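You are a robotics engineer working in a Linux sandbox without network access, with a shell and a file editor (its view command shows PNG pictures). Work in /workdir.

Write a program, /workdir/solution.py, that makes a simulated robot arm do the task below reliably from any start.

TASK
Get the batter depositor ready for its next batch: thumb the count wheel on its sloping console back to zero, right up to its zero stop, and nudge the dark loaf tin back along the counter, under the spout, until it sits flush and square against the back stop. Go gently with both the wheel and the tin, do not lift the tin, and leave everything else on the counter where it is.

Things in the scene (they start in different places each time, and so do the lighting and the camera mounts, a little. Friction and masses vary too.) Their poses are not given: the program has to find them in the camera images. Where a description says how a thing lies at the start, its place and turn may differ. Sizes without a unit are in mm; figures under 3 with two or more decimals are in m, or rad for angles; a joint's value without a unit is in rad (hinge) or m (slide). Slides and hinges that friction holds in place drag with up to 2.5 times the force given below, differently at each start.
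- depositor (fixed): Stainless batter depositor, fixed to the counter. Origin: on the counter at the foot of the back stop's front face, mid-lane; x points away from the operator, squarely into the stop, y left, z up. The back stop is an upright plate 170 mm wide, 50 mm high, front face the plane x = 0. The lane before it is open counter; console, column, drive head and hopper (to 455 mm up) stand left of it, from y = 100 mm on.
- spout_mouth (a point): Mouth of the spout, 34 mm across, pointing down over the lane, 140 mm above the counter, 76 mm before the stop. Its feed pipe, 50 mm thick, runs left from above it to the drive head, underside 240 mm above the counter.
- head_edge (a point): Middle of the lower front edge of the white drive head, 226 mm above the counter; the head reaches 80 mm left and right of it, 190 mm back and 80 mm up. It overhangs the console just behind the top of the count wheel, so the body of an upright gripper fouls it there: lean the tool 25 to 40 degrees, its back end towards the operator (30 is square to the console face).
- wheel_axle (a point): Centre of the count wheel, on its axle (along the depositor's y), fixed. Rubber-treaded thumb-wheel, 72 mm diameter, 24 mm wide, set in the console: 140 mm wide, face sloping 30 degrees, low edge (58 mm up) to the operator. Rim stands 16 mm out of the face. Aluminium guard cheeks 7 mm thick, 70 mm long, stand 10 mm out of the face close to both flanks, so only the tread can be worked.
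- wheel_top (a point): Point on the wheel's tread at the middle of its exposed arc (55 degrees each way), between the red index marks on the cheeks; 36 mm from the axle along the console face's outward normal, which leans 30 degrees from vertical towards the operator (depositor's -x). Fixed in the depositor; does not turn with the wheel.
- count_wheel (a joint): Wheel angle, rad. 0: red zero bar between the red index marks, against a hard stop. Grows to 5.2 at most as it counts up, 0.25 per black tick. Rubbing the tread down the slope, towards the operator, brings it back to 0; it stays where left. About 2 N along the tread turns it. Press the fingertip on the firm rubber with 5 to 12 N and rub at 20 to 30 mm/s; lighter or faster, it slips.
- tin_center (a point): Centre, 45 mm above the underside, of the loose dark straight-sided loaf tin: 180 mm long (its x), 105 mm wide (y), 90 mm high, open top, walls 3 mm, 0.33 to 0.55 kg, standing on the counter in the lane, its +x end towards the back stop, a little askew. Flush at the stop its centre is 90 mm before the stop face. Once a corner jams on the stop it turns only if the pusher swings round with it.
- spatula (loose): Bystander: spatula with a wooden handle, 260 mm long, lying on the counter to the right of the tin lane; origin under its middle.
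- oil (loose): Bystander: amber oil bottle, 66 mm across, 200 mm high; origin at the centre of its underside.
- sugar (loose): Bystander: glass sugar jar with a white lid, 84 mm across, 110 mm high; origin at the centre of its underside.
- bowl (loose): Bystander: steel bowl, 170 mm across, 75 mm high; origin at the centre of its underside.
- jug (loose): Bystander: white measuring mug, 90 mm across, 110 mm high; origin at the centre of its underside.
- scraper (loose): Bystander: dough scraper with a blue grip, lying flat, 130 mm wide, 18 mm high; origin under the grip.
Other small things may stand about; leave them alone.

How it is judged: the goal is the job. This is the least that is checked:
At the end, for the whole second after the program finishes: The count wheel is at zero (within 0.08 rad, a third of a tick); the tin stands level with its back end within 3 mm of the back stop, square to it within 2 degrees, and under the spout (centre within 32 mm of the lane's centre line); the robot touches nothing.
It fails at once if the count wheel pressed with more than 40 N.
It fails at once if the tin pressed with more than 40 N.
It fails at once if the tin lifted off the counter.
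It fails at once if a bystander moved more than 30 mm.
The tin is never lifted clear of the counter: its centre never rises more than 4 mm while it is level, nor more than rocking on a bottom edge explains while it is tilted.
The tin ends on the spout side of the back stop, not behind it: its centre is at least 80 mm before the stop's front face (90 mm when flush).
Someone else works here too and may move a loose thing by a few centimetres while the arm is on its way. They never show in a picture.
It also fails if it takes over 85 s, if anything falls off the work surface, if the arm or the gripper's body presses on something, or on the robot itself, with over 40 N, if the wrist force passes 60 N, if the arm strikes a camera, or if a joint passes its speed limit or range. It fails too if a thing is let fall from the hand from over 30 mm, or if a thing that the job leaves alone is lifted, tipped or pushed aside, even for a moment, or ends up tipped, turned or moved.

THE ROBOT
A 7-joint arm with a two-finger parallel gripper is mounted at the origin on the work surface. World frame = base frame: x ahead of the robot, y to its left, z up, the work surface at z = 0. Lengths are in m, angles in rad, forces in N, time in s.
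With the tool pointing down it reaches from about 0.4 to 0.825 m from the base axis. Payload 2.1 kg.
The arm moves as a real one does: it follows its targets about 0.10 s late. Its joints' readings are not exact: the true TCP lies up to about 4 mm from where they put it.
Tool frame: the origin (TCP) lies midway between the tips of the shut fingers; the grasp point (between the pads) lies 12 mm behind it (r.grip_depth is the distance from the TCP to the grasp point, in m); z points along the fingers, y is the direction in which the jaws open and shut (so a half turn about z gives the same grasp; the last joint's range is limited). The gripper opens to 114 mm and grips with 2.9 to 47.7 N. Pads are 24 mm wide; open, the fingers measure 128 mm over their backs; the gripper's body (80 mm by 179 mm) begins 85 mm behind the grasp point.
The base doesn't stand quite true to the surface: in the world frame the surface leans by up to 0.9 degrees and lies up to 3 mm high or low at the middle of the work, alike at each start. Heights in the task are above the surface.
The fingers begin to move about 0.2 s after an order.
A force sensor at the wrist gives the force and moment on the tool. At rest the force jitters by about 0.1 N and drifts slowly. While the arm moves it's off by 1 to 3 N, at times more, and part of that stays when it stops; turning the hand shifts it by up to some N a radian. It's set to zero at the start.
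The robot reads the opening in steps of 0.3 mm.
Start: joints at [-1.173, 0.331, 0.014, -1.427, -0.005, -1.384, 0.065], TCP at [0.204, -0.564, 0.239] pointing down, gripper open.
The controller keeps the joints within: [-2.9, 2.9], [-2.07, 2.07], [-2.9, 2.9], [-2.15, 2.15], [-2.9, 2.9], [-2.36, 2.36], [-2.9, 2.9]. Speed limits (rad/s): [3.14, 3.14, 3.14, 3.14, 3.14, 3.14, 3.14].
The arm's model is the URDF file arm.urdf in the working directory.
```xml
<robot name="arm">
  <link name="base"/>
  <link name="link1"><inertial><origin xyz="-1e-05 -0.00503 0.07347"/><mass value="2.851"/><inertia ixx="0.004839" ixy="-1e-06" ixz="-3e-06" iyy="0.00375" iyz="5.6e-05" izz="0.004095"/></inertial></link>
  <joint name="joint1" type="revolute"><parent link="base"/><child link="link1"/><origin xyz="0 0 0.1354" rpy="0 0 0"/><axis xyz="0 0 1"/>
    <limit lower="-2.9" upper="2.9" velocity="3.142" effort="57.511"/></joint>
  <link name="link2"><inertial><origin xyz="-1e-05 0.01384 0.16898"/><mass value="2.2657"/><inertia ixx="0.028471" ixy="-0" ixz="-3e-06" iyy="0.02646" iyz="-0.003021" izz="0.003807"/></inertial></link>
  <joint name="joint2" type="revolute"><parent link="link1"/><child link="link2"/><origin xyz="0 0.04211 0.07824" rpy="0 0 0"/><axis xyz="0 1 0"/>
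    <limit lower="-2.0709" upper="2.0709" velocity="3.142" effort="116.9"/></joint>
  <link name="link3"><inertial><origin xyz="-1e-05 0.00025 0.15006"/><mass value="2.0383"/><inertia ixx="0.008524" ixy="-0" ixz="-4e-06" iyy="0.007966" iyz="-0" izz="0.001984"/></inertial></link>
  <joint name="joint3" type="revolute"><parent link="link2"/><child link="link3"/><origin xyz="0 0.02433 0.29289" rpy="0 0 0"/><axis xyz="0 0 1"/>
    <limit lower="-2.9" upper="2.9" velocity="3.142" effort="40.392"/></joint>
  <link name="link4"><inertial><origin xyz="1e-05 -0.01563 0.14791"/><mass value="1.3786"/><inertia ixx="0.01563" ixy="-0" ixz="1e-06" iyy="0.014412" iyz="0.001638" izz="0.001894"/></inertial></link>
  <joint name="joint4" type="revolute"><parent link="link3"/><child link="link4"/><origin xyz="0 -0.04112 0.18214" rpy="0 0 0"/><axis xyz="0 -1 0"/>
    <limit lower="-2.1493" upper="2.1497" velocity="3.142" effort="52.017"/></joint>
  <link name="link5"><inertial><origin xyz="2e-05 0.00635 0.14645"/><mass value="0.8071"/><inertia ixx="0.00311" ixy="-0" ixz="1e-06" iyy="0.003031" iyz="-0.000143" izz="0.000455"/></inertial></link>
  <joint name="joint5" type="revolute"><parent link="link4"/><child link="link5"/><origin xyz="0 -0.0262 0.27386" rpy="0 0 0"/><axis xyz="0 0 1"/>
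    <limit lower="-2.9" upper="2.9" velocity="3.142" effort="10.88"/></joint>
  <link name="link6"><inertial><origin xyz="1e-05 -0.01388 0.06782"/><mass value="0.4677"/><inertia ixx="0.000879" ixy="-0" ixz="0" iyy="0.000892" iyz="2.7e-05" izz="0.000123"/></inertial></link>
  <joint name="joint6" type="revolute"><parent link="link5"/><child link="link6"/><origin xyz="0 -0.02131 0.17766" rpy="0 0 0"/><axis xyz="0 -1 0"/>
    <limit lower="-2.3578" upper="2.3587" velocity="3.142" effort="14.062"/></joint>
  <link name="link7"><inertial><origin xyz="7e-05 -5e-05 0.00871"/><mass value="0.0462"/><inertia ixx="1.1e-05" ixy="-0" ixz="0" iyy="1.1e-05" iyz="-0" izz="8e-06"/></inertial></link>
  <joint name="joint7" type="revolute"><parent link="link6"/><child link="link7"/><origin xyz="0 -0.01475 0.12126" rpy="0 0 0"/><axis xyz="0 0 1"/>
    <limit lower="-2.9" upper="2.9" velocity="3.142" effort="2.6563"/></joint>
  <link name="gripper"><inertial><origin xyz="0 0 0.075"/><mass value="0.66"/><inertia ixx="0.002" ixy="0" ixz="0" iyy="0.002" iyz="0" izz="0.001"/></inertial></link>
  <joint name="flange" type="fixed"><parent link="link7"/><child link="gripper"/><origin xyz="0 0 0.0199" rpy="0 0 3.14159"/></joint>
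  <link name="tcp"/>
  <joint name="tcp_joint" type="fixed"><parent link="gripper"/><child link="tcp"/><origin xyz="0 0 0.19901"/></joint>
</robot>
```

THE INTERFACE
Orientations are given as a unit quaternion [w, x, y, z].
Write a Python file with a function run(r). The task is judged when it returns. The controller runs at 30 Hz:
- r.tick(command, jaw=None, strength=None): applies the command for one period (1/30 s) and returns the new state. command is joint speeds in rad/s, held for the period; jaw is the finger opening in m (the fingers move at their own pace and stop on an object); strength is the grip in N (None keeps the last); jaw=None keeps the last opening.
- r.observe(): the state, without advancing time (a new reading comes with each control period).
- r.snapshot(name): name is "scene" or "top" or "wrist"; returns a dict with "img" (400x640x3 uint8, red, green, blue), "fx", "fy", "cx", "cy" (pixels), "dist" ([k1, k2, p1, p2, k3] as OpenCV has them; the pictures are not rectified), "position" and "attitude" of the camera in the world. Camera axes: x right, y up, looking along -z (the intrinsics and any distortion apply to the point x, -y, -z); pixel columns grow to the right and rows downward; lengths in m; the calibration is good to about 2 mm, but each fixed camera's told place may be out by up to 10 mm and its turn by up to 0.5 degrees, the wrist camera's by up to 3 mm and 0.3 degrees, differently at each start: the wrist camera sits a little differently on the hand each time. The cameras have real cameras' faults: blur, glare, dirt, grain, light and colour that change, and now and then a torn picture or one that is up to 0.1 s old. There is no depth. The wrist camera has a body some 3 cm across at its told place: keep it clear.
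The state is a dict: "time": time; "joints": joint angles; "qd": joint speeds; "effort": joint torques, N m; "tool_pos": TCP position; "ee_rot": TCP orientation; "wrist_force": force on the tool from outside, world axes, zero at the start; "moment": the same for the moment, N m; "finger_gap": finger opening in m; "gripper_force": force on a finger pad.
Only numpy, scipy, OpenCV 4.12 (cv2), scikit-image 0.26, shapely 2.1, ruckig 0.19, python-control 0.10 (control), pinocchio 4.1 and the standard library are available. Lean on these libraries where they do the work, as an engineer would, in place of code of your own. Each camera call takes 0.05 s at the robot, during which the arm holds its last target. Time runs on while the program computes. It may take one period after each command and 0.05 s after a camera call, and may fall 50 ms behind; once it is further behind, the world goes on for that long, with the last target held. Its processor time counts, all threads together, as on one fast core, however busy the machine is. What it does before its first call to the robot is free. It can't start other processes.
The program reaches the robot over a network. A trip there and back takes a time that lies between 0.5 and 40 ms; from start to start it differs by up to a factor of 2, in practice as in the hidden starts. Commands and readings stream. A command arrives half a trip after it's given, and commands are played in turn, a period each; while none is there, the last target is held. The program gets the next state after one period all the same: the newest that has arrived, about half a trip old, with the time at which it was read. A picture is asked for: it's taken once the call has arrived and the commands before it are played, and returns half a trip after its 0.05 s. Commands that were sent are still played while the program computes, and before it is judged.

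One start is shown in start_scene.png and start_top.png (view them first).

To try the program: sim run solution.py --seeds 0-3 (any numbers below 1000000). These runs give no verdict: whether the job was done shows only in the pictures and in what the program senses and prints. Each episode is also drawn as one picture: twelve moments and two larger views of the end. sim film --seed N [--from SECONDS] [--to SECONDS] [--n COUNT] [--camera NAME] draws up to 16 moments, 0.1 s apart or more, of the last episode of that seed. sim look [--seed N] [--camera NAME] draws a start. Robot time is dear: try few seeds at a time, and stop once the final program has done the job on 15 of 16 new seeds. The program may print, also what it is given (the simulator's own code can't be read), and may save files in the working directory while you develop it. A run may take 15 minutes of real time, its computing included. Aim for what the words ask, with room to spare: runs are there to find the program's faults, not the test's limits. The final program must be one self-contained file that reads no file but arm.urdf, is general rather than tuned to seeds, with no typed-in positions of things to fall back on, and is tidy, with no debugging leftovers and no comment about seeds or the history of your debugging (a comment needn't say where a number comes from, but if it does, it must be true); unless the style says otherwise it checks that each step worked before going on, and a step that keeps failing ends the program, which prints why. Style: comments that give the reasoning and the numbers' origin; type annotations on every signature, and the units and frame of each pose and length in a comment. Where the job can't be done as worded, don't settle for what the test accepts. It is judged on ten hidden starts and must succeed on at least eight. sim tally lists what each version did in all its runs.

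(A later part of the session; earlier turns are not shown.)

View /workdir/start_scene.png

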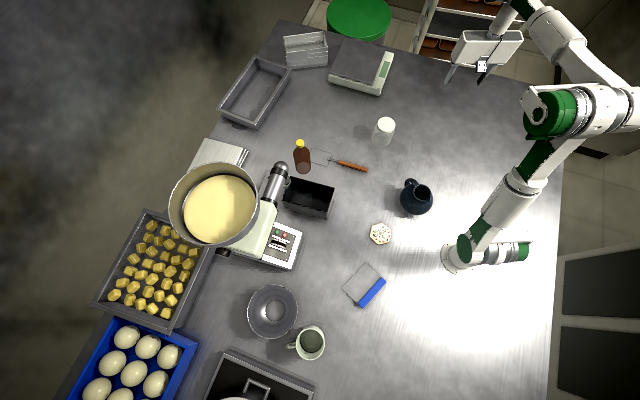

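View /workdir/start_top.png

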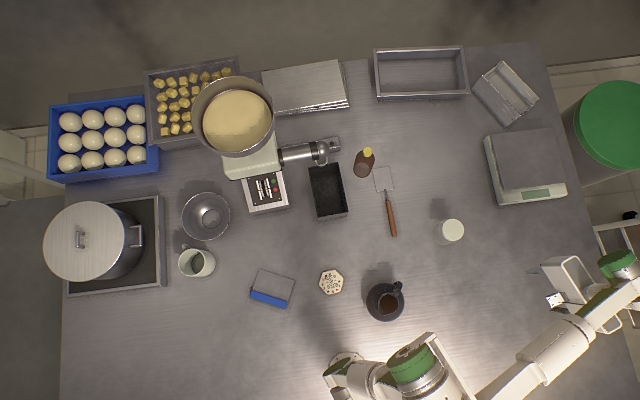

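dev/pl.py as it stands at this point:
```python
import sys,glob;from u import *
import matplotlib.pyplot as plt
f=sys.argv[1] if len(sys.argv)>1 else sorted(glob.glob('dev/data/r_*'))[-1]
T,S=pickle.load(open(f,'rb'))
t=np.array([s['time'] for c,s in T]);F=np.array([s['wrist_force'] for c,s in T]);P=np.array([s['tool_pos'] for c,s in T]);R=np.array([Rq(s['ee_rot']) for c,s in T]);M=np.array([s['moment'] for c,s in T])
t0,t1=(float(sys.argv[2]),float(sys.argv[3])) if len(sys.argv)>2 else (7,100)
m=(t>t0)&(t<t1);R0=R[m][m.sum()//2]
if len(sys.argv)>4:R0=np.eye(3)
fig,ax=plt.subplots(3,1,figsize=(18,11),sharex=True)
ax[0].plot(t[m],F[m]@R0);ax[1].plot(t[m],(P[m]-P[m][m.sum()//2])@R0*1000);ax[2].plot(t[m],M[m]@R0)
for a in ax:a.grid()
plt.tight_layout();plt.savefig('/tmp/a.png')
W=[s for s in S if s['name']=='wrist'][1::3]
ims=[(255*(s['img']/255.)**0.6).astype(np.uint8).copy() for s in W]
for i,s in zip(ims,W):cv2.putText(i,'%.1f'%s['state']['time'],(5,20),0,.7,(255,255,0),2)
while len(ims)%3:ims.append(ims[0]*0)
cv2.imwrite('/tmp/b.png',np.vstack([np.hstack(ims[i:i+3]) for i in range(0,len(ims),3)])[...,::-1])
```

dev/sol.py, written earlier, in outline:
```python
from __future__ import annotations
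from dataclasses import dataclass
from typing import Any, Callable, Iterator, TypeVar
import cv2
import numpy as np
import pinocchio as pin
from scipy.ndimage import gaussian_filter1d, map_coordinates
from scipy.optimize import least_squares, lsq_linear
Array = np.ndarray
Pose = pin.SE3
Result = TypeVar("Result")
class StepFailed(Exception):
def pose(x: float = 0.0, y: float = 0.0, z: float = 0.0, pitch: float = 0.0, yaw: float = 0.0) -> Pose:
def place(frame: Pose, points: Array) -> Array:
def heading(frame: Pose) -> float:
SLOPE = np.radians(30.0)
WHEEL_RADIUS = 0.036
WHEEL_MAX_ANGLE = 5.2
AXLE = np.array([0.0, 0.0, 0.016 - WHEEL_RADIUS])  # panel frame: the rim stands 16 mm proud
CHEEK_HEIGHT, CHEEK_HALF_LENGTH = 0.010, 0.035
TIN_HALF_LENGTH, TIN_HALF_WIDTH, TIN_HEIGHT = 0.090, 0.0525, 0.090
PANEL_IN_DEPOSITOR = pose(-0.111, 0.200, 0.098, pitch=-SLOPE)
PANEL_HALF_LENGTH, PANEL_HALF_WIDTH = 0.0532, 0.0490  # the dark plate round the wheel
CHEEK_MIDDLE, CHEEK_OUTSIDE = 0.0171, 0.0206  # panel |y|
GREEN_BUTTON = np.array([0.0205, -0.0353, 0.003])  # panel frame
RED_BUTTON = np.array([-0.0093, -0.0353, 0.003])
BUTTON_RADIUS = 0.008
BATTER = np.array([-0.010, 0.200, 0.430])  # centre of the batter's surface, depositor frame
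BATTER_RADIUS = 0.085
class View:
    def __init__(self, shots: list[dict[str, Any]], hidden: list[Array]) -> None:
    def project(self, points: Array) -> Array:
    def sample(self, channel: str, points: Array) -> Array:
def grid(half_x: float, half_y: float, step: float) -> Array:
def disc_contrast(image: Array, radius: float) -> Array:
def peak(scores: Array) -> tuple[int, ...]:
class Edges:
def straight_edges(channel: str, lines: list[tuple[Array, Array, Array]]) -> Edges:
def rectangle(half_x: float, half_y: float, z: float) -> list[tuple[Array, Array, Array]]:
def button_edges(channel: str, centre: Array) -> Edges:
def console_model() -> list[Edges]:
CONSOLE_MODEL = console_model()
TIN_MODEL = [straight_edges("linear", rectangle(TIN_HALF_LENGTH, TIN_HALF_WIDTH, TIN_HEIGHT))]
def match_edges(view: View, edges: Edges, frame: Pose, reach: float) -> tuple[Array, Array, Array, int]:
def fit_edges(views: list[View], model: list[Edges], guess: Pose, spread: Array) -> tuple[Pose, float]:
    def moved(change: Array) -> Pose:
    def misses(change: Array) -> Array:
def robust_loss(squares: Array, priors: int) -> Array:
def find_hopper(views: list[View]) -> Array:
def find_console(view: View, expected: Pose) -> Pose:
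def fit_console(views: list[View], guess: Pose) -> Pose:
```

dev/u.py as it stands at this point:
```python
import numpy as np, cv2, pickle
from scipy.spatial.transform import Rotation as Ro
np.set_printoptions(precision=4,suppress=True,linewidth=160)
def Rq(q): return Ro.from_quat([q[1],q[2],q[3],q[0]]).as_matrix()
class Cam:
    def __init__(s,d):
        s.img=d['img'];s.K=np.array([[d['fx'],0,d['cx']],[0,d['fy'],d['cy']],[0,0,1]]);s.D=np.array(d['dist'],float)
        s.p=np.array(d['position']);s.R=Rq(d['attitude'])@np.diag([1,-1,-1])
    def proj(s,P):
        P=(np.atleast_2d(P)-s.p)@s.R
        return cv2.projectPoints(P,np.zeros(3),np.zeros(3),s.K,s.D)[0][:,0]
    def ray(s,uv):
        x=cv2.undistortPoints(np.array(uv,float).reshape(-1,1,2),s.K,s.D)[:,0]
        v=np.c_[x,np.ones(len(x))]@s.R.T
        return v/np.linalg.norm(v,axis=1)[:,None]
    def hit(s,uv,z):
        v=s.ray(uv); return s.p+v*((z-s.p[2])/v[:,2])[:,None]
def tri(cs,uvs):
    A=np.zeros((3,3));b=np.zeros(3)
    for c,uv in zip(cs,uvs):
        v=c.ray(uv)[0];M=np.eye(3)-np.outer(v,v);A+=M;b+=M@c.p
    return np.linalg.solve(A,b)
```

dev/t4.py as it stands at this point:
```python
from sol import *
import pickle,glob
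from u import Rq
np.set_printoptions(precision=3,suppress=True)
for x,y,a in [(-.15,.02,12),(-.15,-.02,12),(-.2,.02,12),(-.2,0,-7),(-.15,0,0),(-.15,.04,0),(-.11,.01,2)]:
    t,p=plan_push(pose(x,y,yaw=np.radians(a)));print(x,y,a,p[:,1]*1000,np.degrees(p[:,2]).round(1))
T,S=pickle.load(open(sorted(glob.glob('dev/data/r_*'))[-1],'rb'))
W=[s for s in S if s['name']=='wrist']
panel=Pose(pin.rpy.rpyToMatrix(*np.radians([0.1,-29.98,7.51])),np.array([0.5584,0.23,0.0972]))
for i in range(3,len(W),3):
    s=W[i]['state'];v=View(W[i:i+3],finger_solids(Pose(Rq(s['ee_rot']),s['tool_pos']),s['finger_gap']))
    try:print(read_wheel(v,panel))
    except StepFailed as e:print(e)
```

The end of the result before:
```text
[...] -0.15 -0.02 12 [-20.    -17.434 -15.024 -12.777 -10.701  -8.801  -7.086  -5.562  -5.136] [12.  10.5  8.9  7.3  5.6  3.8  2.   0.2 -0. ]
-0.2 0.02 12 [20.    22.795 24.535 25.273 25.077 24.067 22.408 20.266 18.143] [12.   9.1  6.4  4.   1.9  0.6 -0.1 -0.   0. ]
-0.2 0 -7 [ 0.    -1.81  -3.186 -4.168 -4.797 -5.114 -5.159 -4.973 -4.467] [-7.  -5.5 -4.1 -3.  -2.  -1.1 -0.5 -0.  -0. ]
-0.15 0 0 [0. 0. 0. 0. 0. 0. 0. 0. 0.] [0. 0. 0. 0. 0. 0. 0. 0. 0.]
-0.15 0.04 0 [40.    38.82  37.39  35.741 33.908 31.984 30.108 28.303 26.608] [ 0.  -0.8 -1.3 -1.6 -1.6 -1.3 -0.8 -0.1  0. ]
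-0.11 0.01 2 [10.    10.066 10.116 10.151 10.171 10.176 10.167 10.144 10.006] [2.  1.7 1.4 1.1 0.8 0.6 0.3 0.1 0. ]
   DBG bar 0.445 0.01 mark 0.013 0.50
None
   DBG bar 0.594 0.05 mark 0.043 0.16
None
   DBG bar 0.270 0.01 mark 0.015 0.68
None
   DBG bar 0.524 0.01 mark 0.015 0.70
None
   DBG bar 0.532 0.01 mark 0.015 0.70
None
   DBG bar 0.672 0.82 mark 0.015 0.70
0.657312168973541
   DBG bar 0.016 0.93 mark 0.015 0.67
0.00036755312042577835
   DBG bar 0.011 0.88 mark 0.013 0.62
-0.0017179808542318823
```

```bash
cd /workdir; sim run dev/exp.py --seeds 2-3
```

```text
seed 2: ran (42.7 s, 0.18 s of it while the program computed)
  peaks (forces smoothed over 0.04 s; joint_speed as a share of its limit): {'wrist_N': 15.55, 'joint_speed': 0.57}
  printed:
       DBG panel [0.66 0.12 0.09] [  0.25 -29.91  -8.19]
       DBG bar 0.417 0.01 mark 0.013 0.51
       DBG bar 0.869 0.76 mark 0.019 0.62
       DBG t 13.6 tread -4.7
       DBG bar 0.155 0.83 mark 0.020 0.61
       DBG t 17.6 tread -4.7
       DBG bar 0.019 0.87 mark 0.017 0.61
       DBG t 21.4 tread -4.7
    wheel at +0.002 rad after 3 strokes
       DBG t 23.8 survey [-169.94    1.02] -10.05
       DBG t 29.2 tin [-162.4    0.1] -10.07
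       DBG   grip -3.3 -1.4 -0.06 F [-0.72  0.57 -0.01]
       DBG t 30.7 tin [-139.93   -6.13] -5.84
       DBG   grip -3.2 0.2 0.20 F [-0.76  0.33 -0.61]
       DBG t 32.1 tin [-117.24   -8.46] -2.32
       DBG   grip -2.9 0.2 0.14 F [-0.73  0.49 -0.7 ]
       DBG t 33.7 tin [-94.06  -8.62] -0.08
       DBG seat 11.9 2.3 felt [-176.66   -9.47    0.  ] F [-11.01   0.67  10.93]
    tin seen -2.2 mm from the stop, -6.9 mm off the lane's centre, +0.38 degrees askew
    done: the wheel is at zero and the tin is against the stop
    dev/data/r_1799218496_614.pkl
seed 3: ran (50.4 s, 0.1 s of it while the program computed)
  peaks (forces smoothed over 0.04 s; joint_speed as a share of its limit): {'wrist_N': 15.23, 'joint_speed': 0.57}
  printed:
       DBG panel [0.6  0.12 0.1 ] [  0.29 -29.94   0.87]
       DBG bar 0.611 0.01 mark 0.017 0.76
       DBG bar 0.793 0.01 mark 0.014 0.92
       DBG t 14.6 tread -7.1
       DBG bar 0.210 0.01 mark 0.017 0.92
       DBG t 18.5 tread -7.1
       DBG bar 0.644 1.05 mark 0.017 0.92
       DBG t 22.5 tread -7.0
       DBG bar 0.013 1.04 mark 0.013 0.88
       DBG t 26.8 tread -7.0
    wheel at +0.001 rad after 4 strokes
       DBG t 29.3 survey [-196.74   -4.89] -7.99
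       DBG t 34.8 tin [-189.93   -7.24] -7.62
       DBG   grip -1.6 0.6 -0.07 F [-0.27  0.29 -0.37]
       DBG t 36.3 tin [-157.01  -10.57] -3.94
       DBG   grip -10.6 0.8 -0.13 F [-0.67 -0.02 -0.7 ]
       DBG t 37.7 tin [-145.02  -10.8 ] -1.67
       DBG   grip -1.6 0.8 -0.05 F [-0.37 -0.07 -0.38]
       DBG t 39.3 tin [-119.53   -9.72] -0.15
       DBG   grip -1.5 0.5 -0.10 F [-0.68  0.2  -0.32]
       DBG t 40.9 tin [-94.03  -7.97] 0.04
       DBG seat 10.7 5.1 felt [-177.14   -8.37    0.  ] F [-11.69  -0.14   8.25]
    tin seen -3.5 mm from the stop, -6.4 mm off the lane's centre, +0.07 degrees askew
    done: the wheel is at zero and the tin is against the stop
    dev/data/r_1799218511_7141.pkl
seed 2 drawn, picture: /workdir/pics/film_7_2.png
seed 3 drawn, picture: /workdir/pics/film_7_3.png
2 run
```

```bash
cd /workdir; python dev/pl.py dev/data/r_1799218511_7141.pkl 9 28; cp /tmp/a.png /tmp/c.png; python dev/pl.py dev/data/r_1799218511_7141.pkl 31 48 w
```

View /tmp/c.png

View /tmp/a.png

View /tmp/b.png

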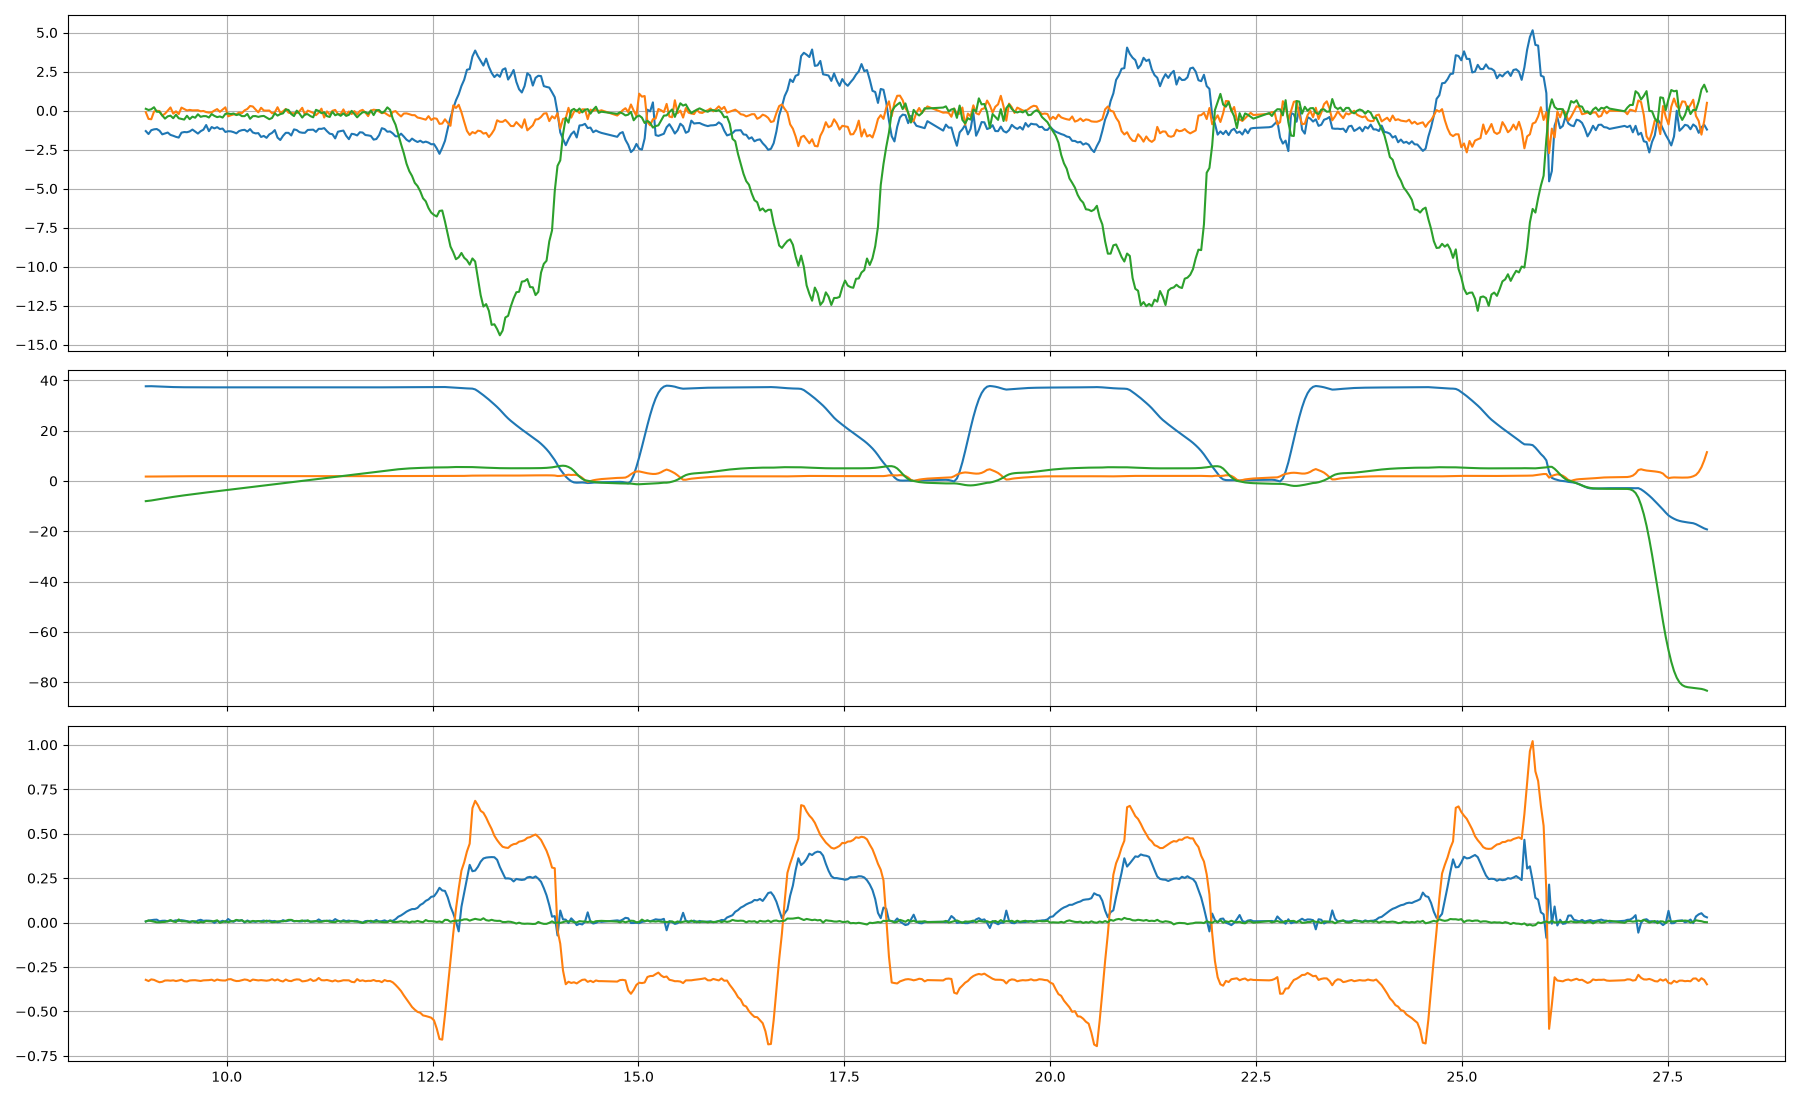

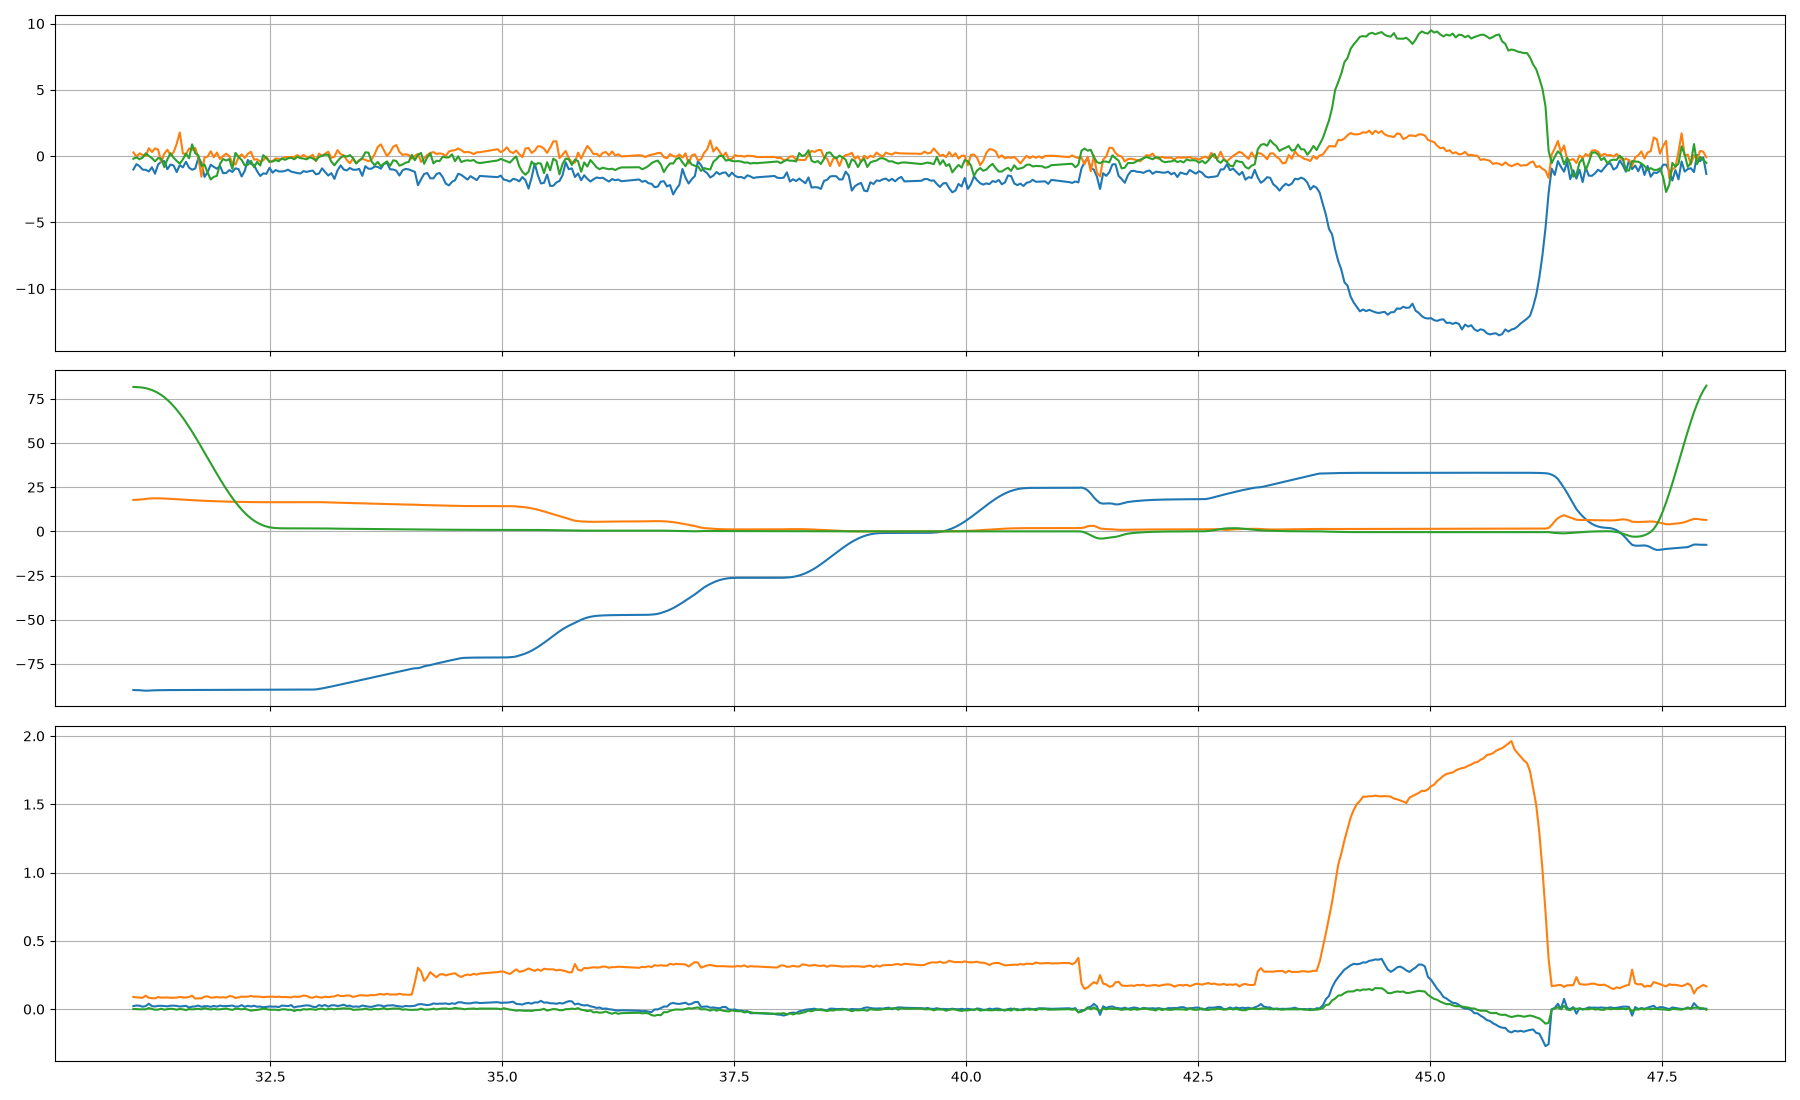

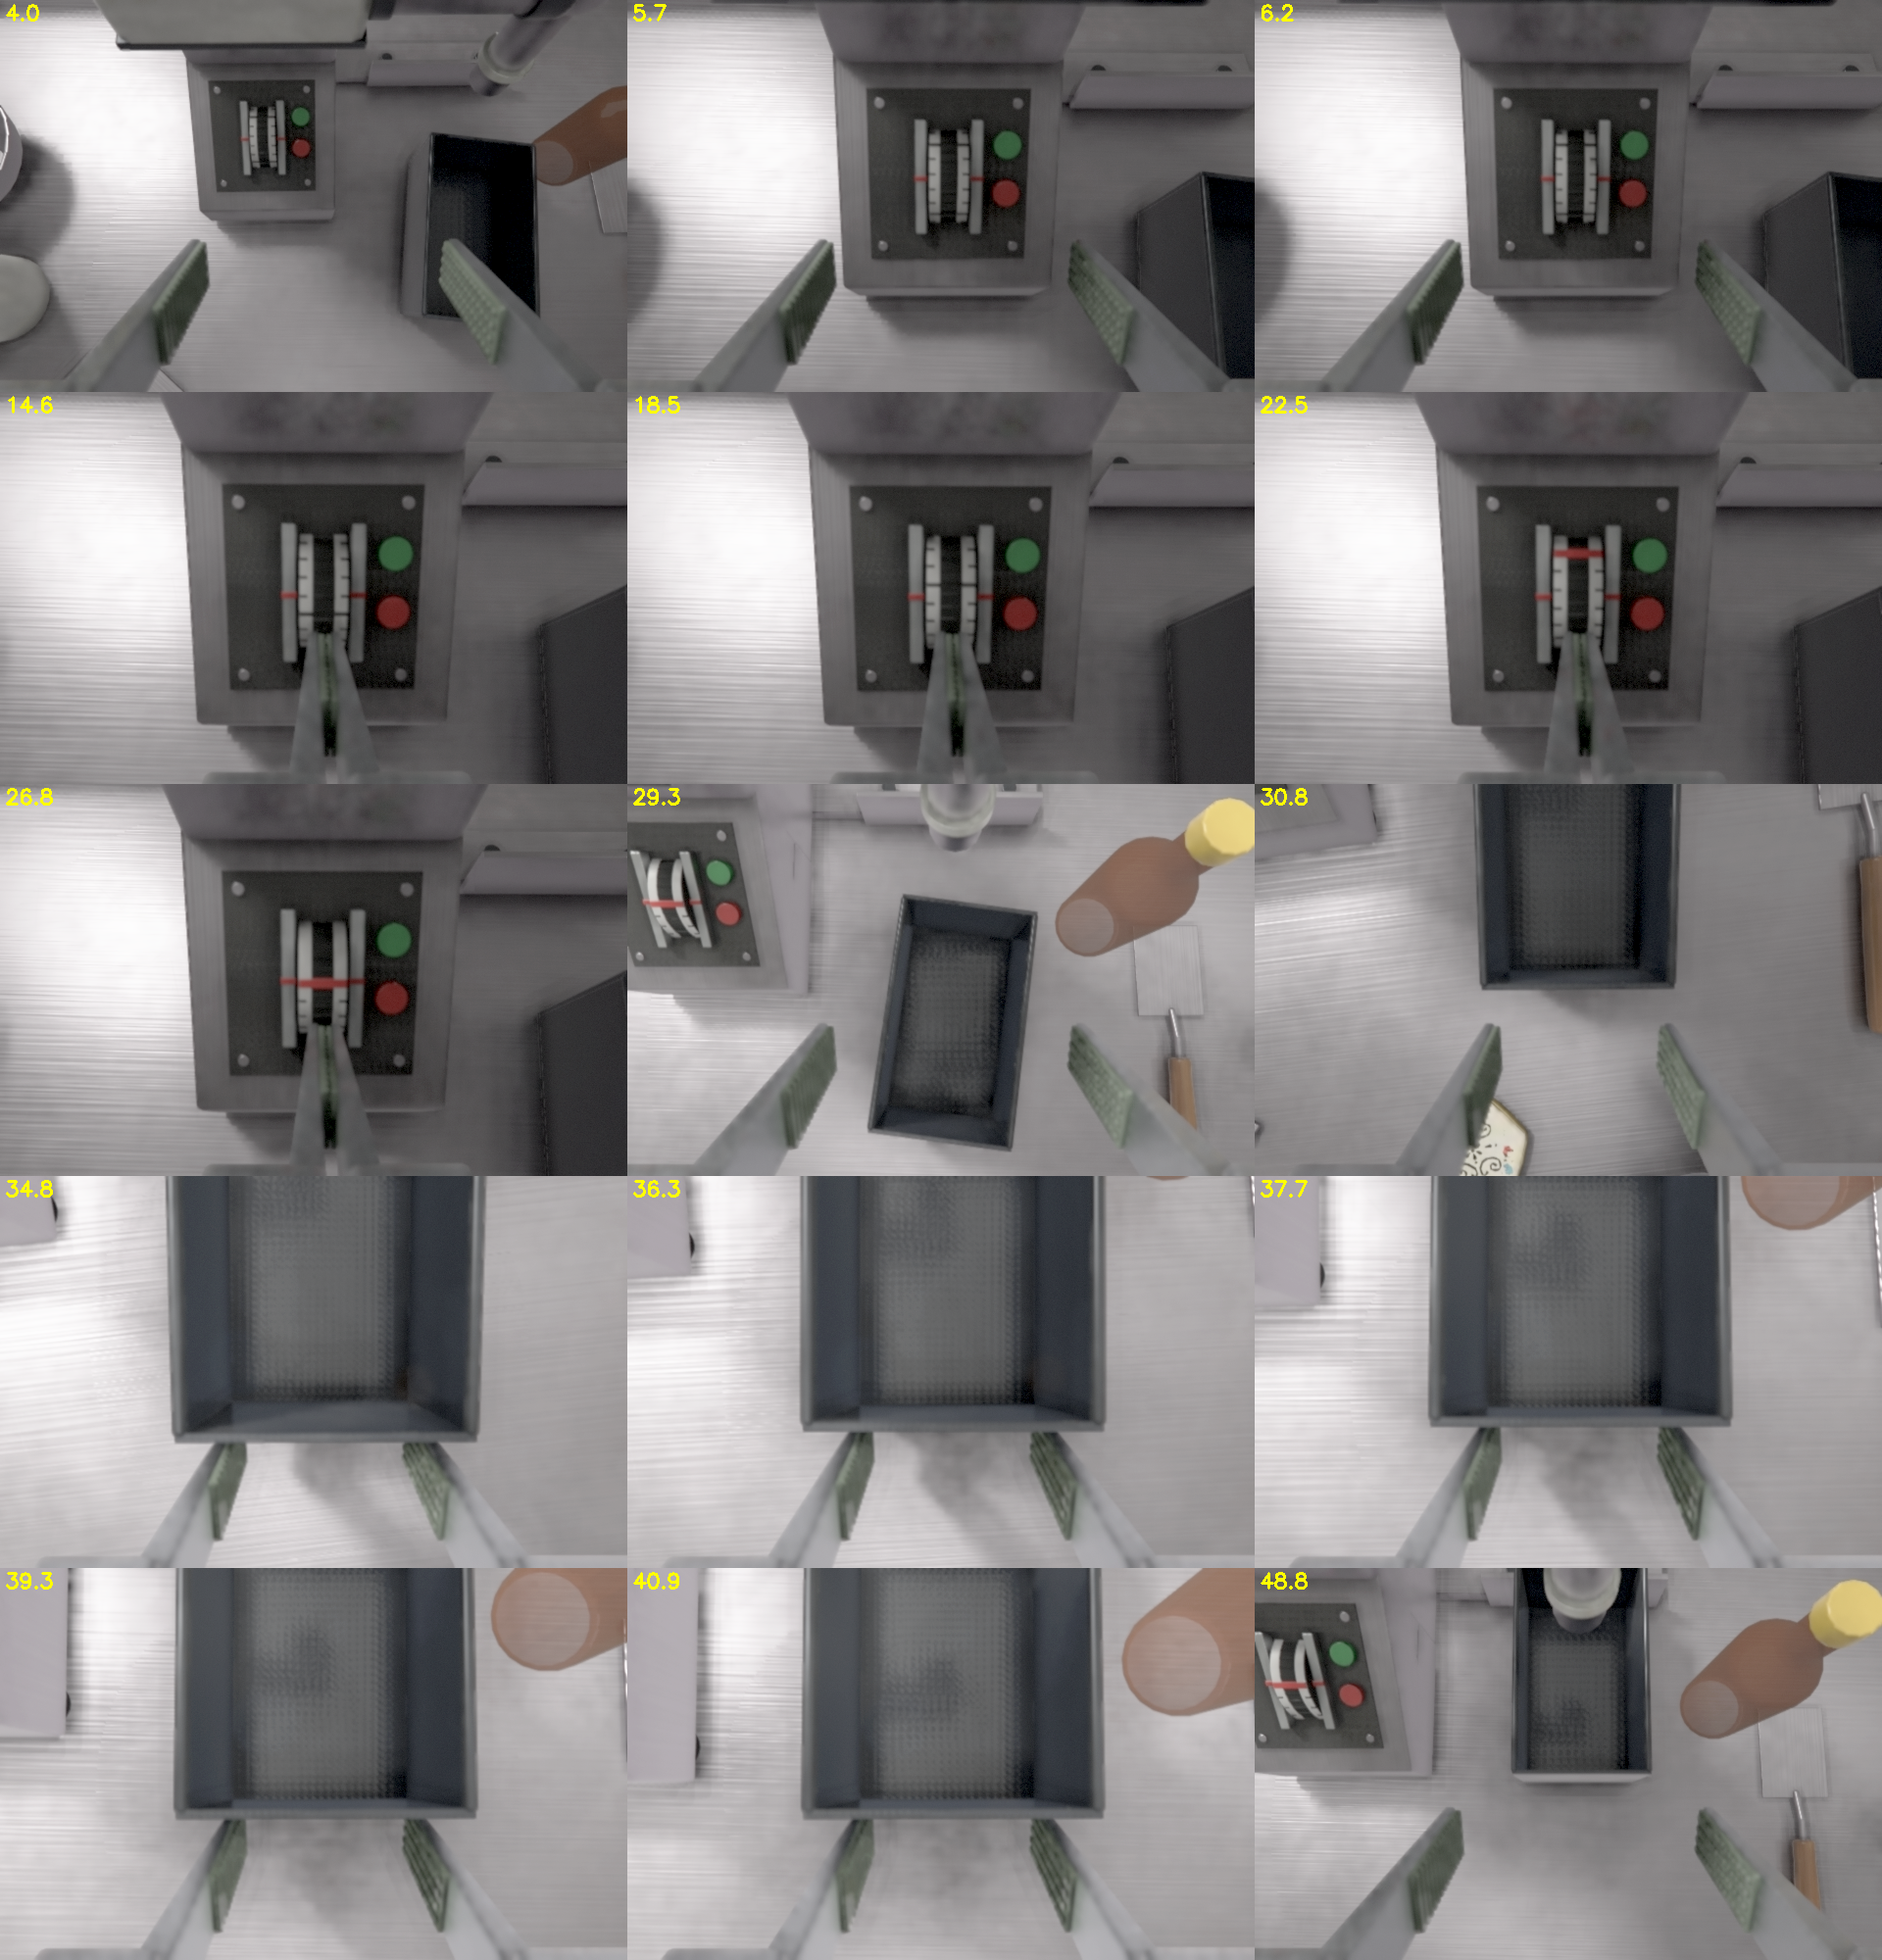

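```bash
cd /workdir; cat > dev/t5.py <<'E'
from sol import *
import sol,pickle,glob
from u import Rq
import matplotlib.pyplot as plt
np.set_printoptions(precision=4,suppress=True)
def views(S):
    W=[s for s in S if s['name']=='wrist'];out=[]
    for i in range(0,len(W),3):
        s=W[i]['state'];v=View(W[i:i+3],finger_solids(Pose(Rq(s['ee_rot']),s['tool_pos']),s['finger_gap']));v.t=s['time'];v.s=s;v.img=W[i+1]['img'];out.append(v)
    return out
def panel_of(S,vs):
    dep=pose(*(find_hopper([View(S[:3],[]),View(S[3:6],[])])-BATTER))
    return fit_console(vs[:2],fit_console(vs[:1],find_console(vs[0],dep*PANEL_IN_DEPOSITOR)))
if __name__=='__main__':
  fig,ax=plt.subplots(3,2,figsize=(14,12))
  for k,f in enumerate(sorted(glob.glob('dev/data/r_*'))):
    T,S=pickle.load(open(f,'rb'));vs=views(S);panel=panel_of(S,vs)
    o=over_wheel(panel,0,0);P=np.array([o.actInv(s['tool_pos']) for c,s in T]);F=np.array([s['wrist_force'] for c,s in T])@o.rotation
    t=np.array([s['time'] for c,s in T]);F-=F[(t>8.2)&(t<9)].mean(0)
    m=(F[:,2]<-3)&(np.abs(P[:,1])<.01)
    ax[k,0].scatter(P[m,0]*1000,-P[m,2]*1000,c=-F[m,2],s=8);ax[k,0].grid();ax[k,1].scatter(P[m,0]*1000,-F[m,2],s=8)
    # cheek height from oblique views
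    plate=[straight_edges('light',rectangle(PANEL_HALF_LENGTH,PANEL_HALF_WIDTH,0))]
    for v in vs:
        if abs(panel.actInv(v.camera.translation)[1])>.1 and v.s['finger_gap']>.1:
            p,su=fit_edges([v],plate,panel,np.array([.02,.02,.005,.01,.01,.2]))
            r=[]
            for h in np.arange(.004,.013,.0005):
                y=np.linspace(-.003,.003,9);pts=np.array([[[x,s*CHEEK_MIDDLE+yy,h] for yy in y for x in (-.02,-.01,.01,.02)] for s in (-1,1)])
                r.append(np.nanmean(v.sample('light',place(p,pts))))
            print(su,'cheek h',np.arange(.004,.013,.0005)[np.argmax(r)],panel.actInv(p).translation)
  plt.savefig('/tmp/a.png')
E
python dev/t5.py
```

View /tmp/a.png

```text
0.9622641509433962 cheek h 0.009500000000000005 [ 0.002  -0.0026  0.0007]
0.9807692307692307 cheek h 0.009500000000000005 [ 0.0019 -0.0025  0.0005]
0.9622641509433962 cheek h 0.009500000000000005 [ 0.0028 -0.0022  0.0001]
1.0 cheek h 0.009500000000000005 [ 0.0026 -0.0022  0.0004]
```

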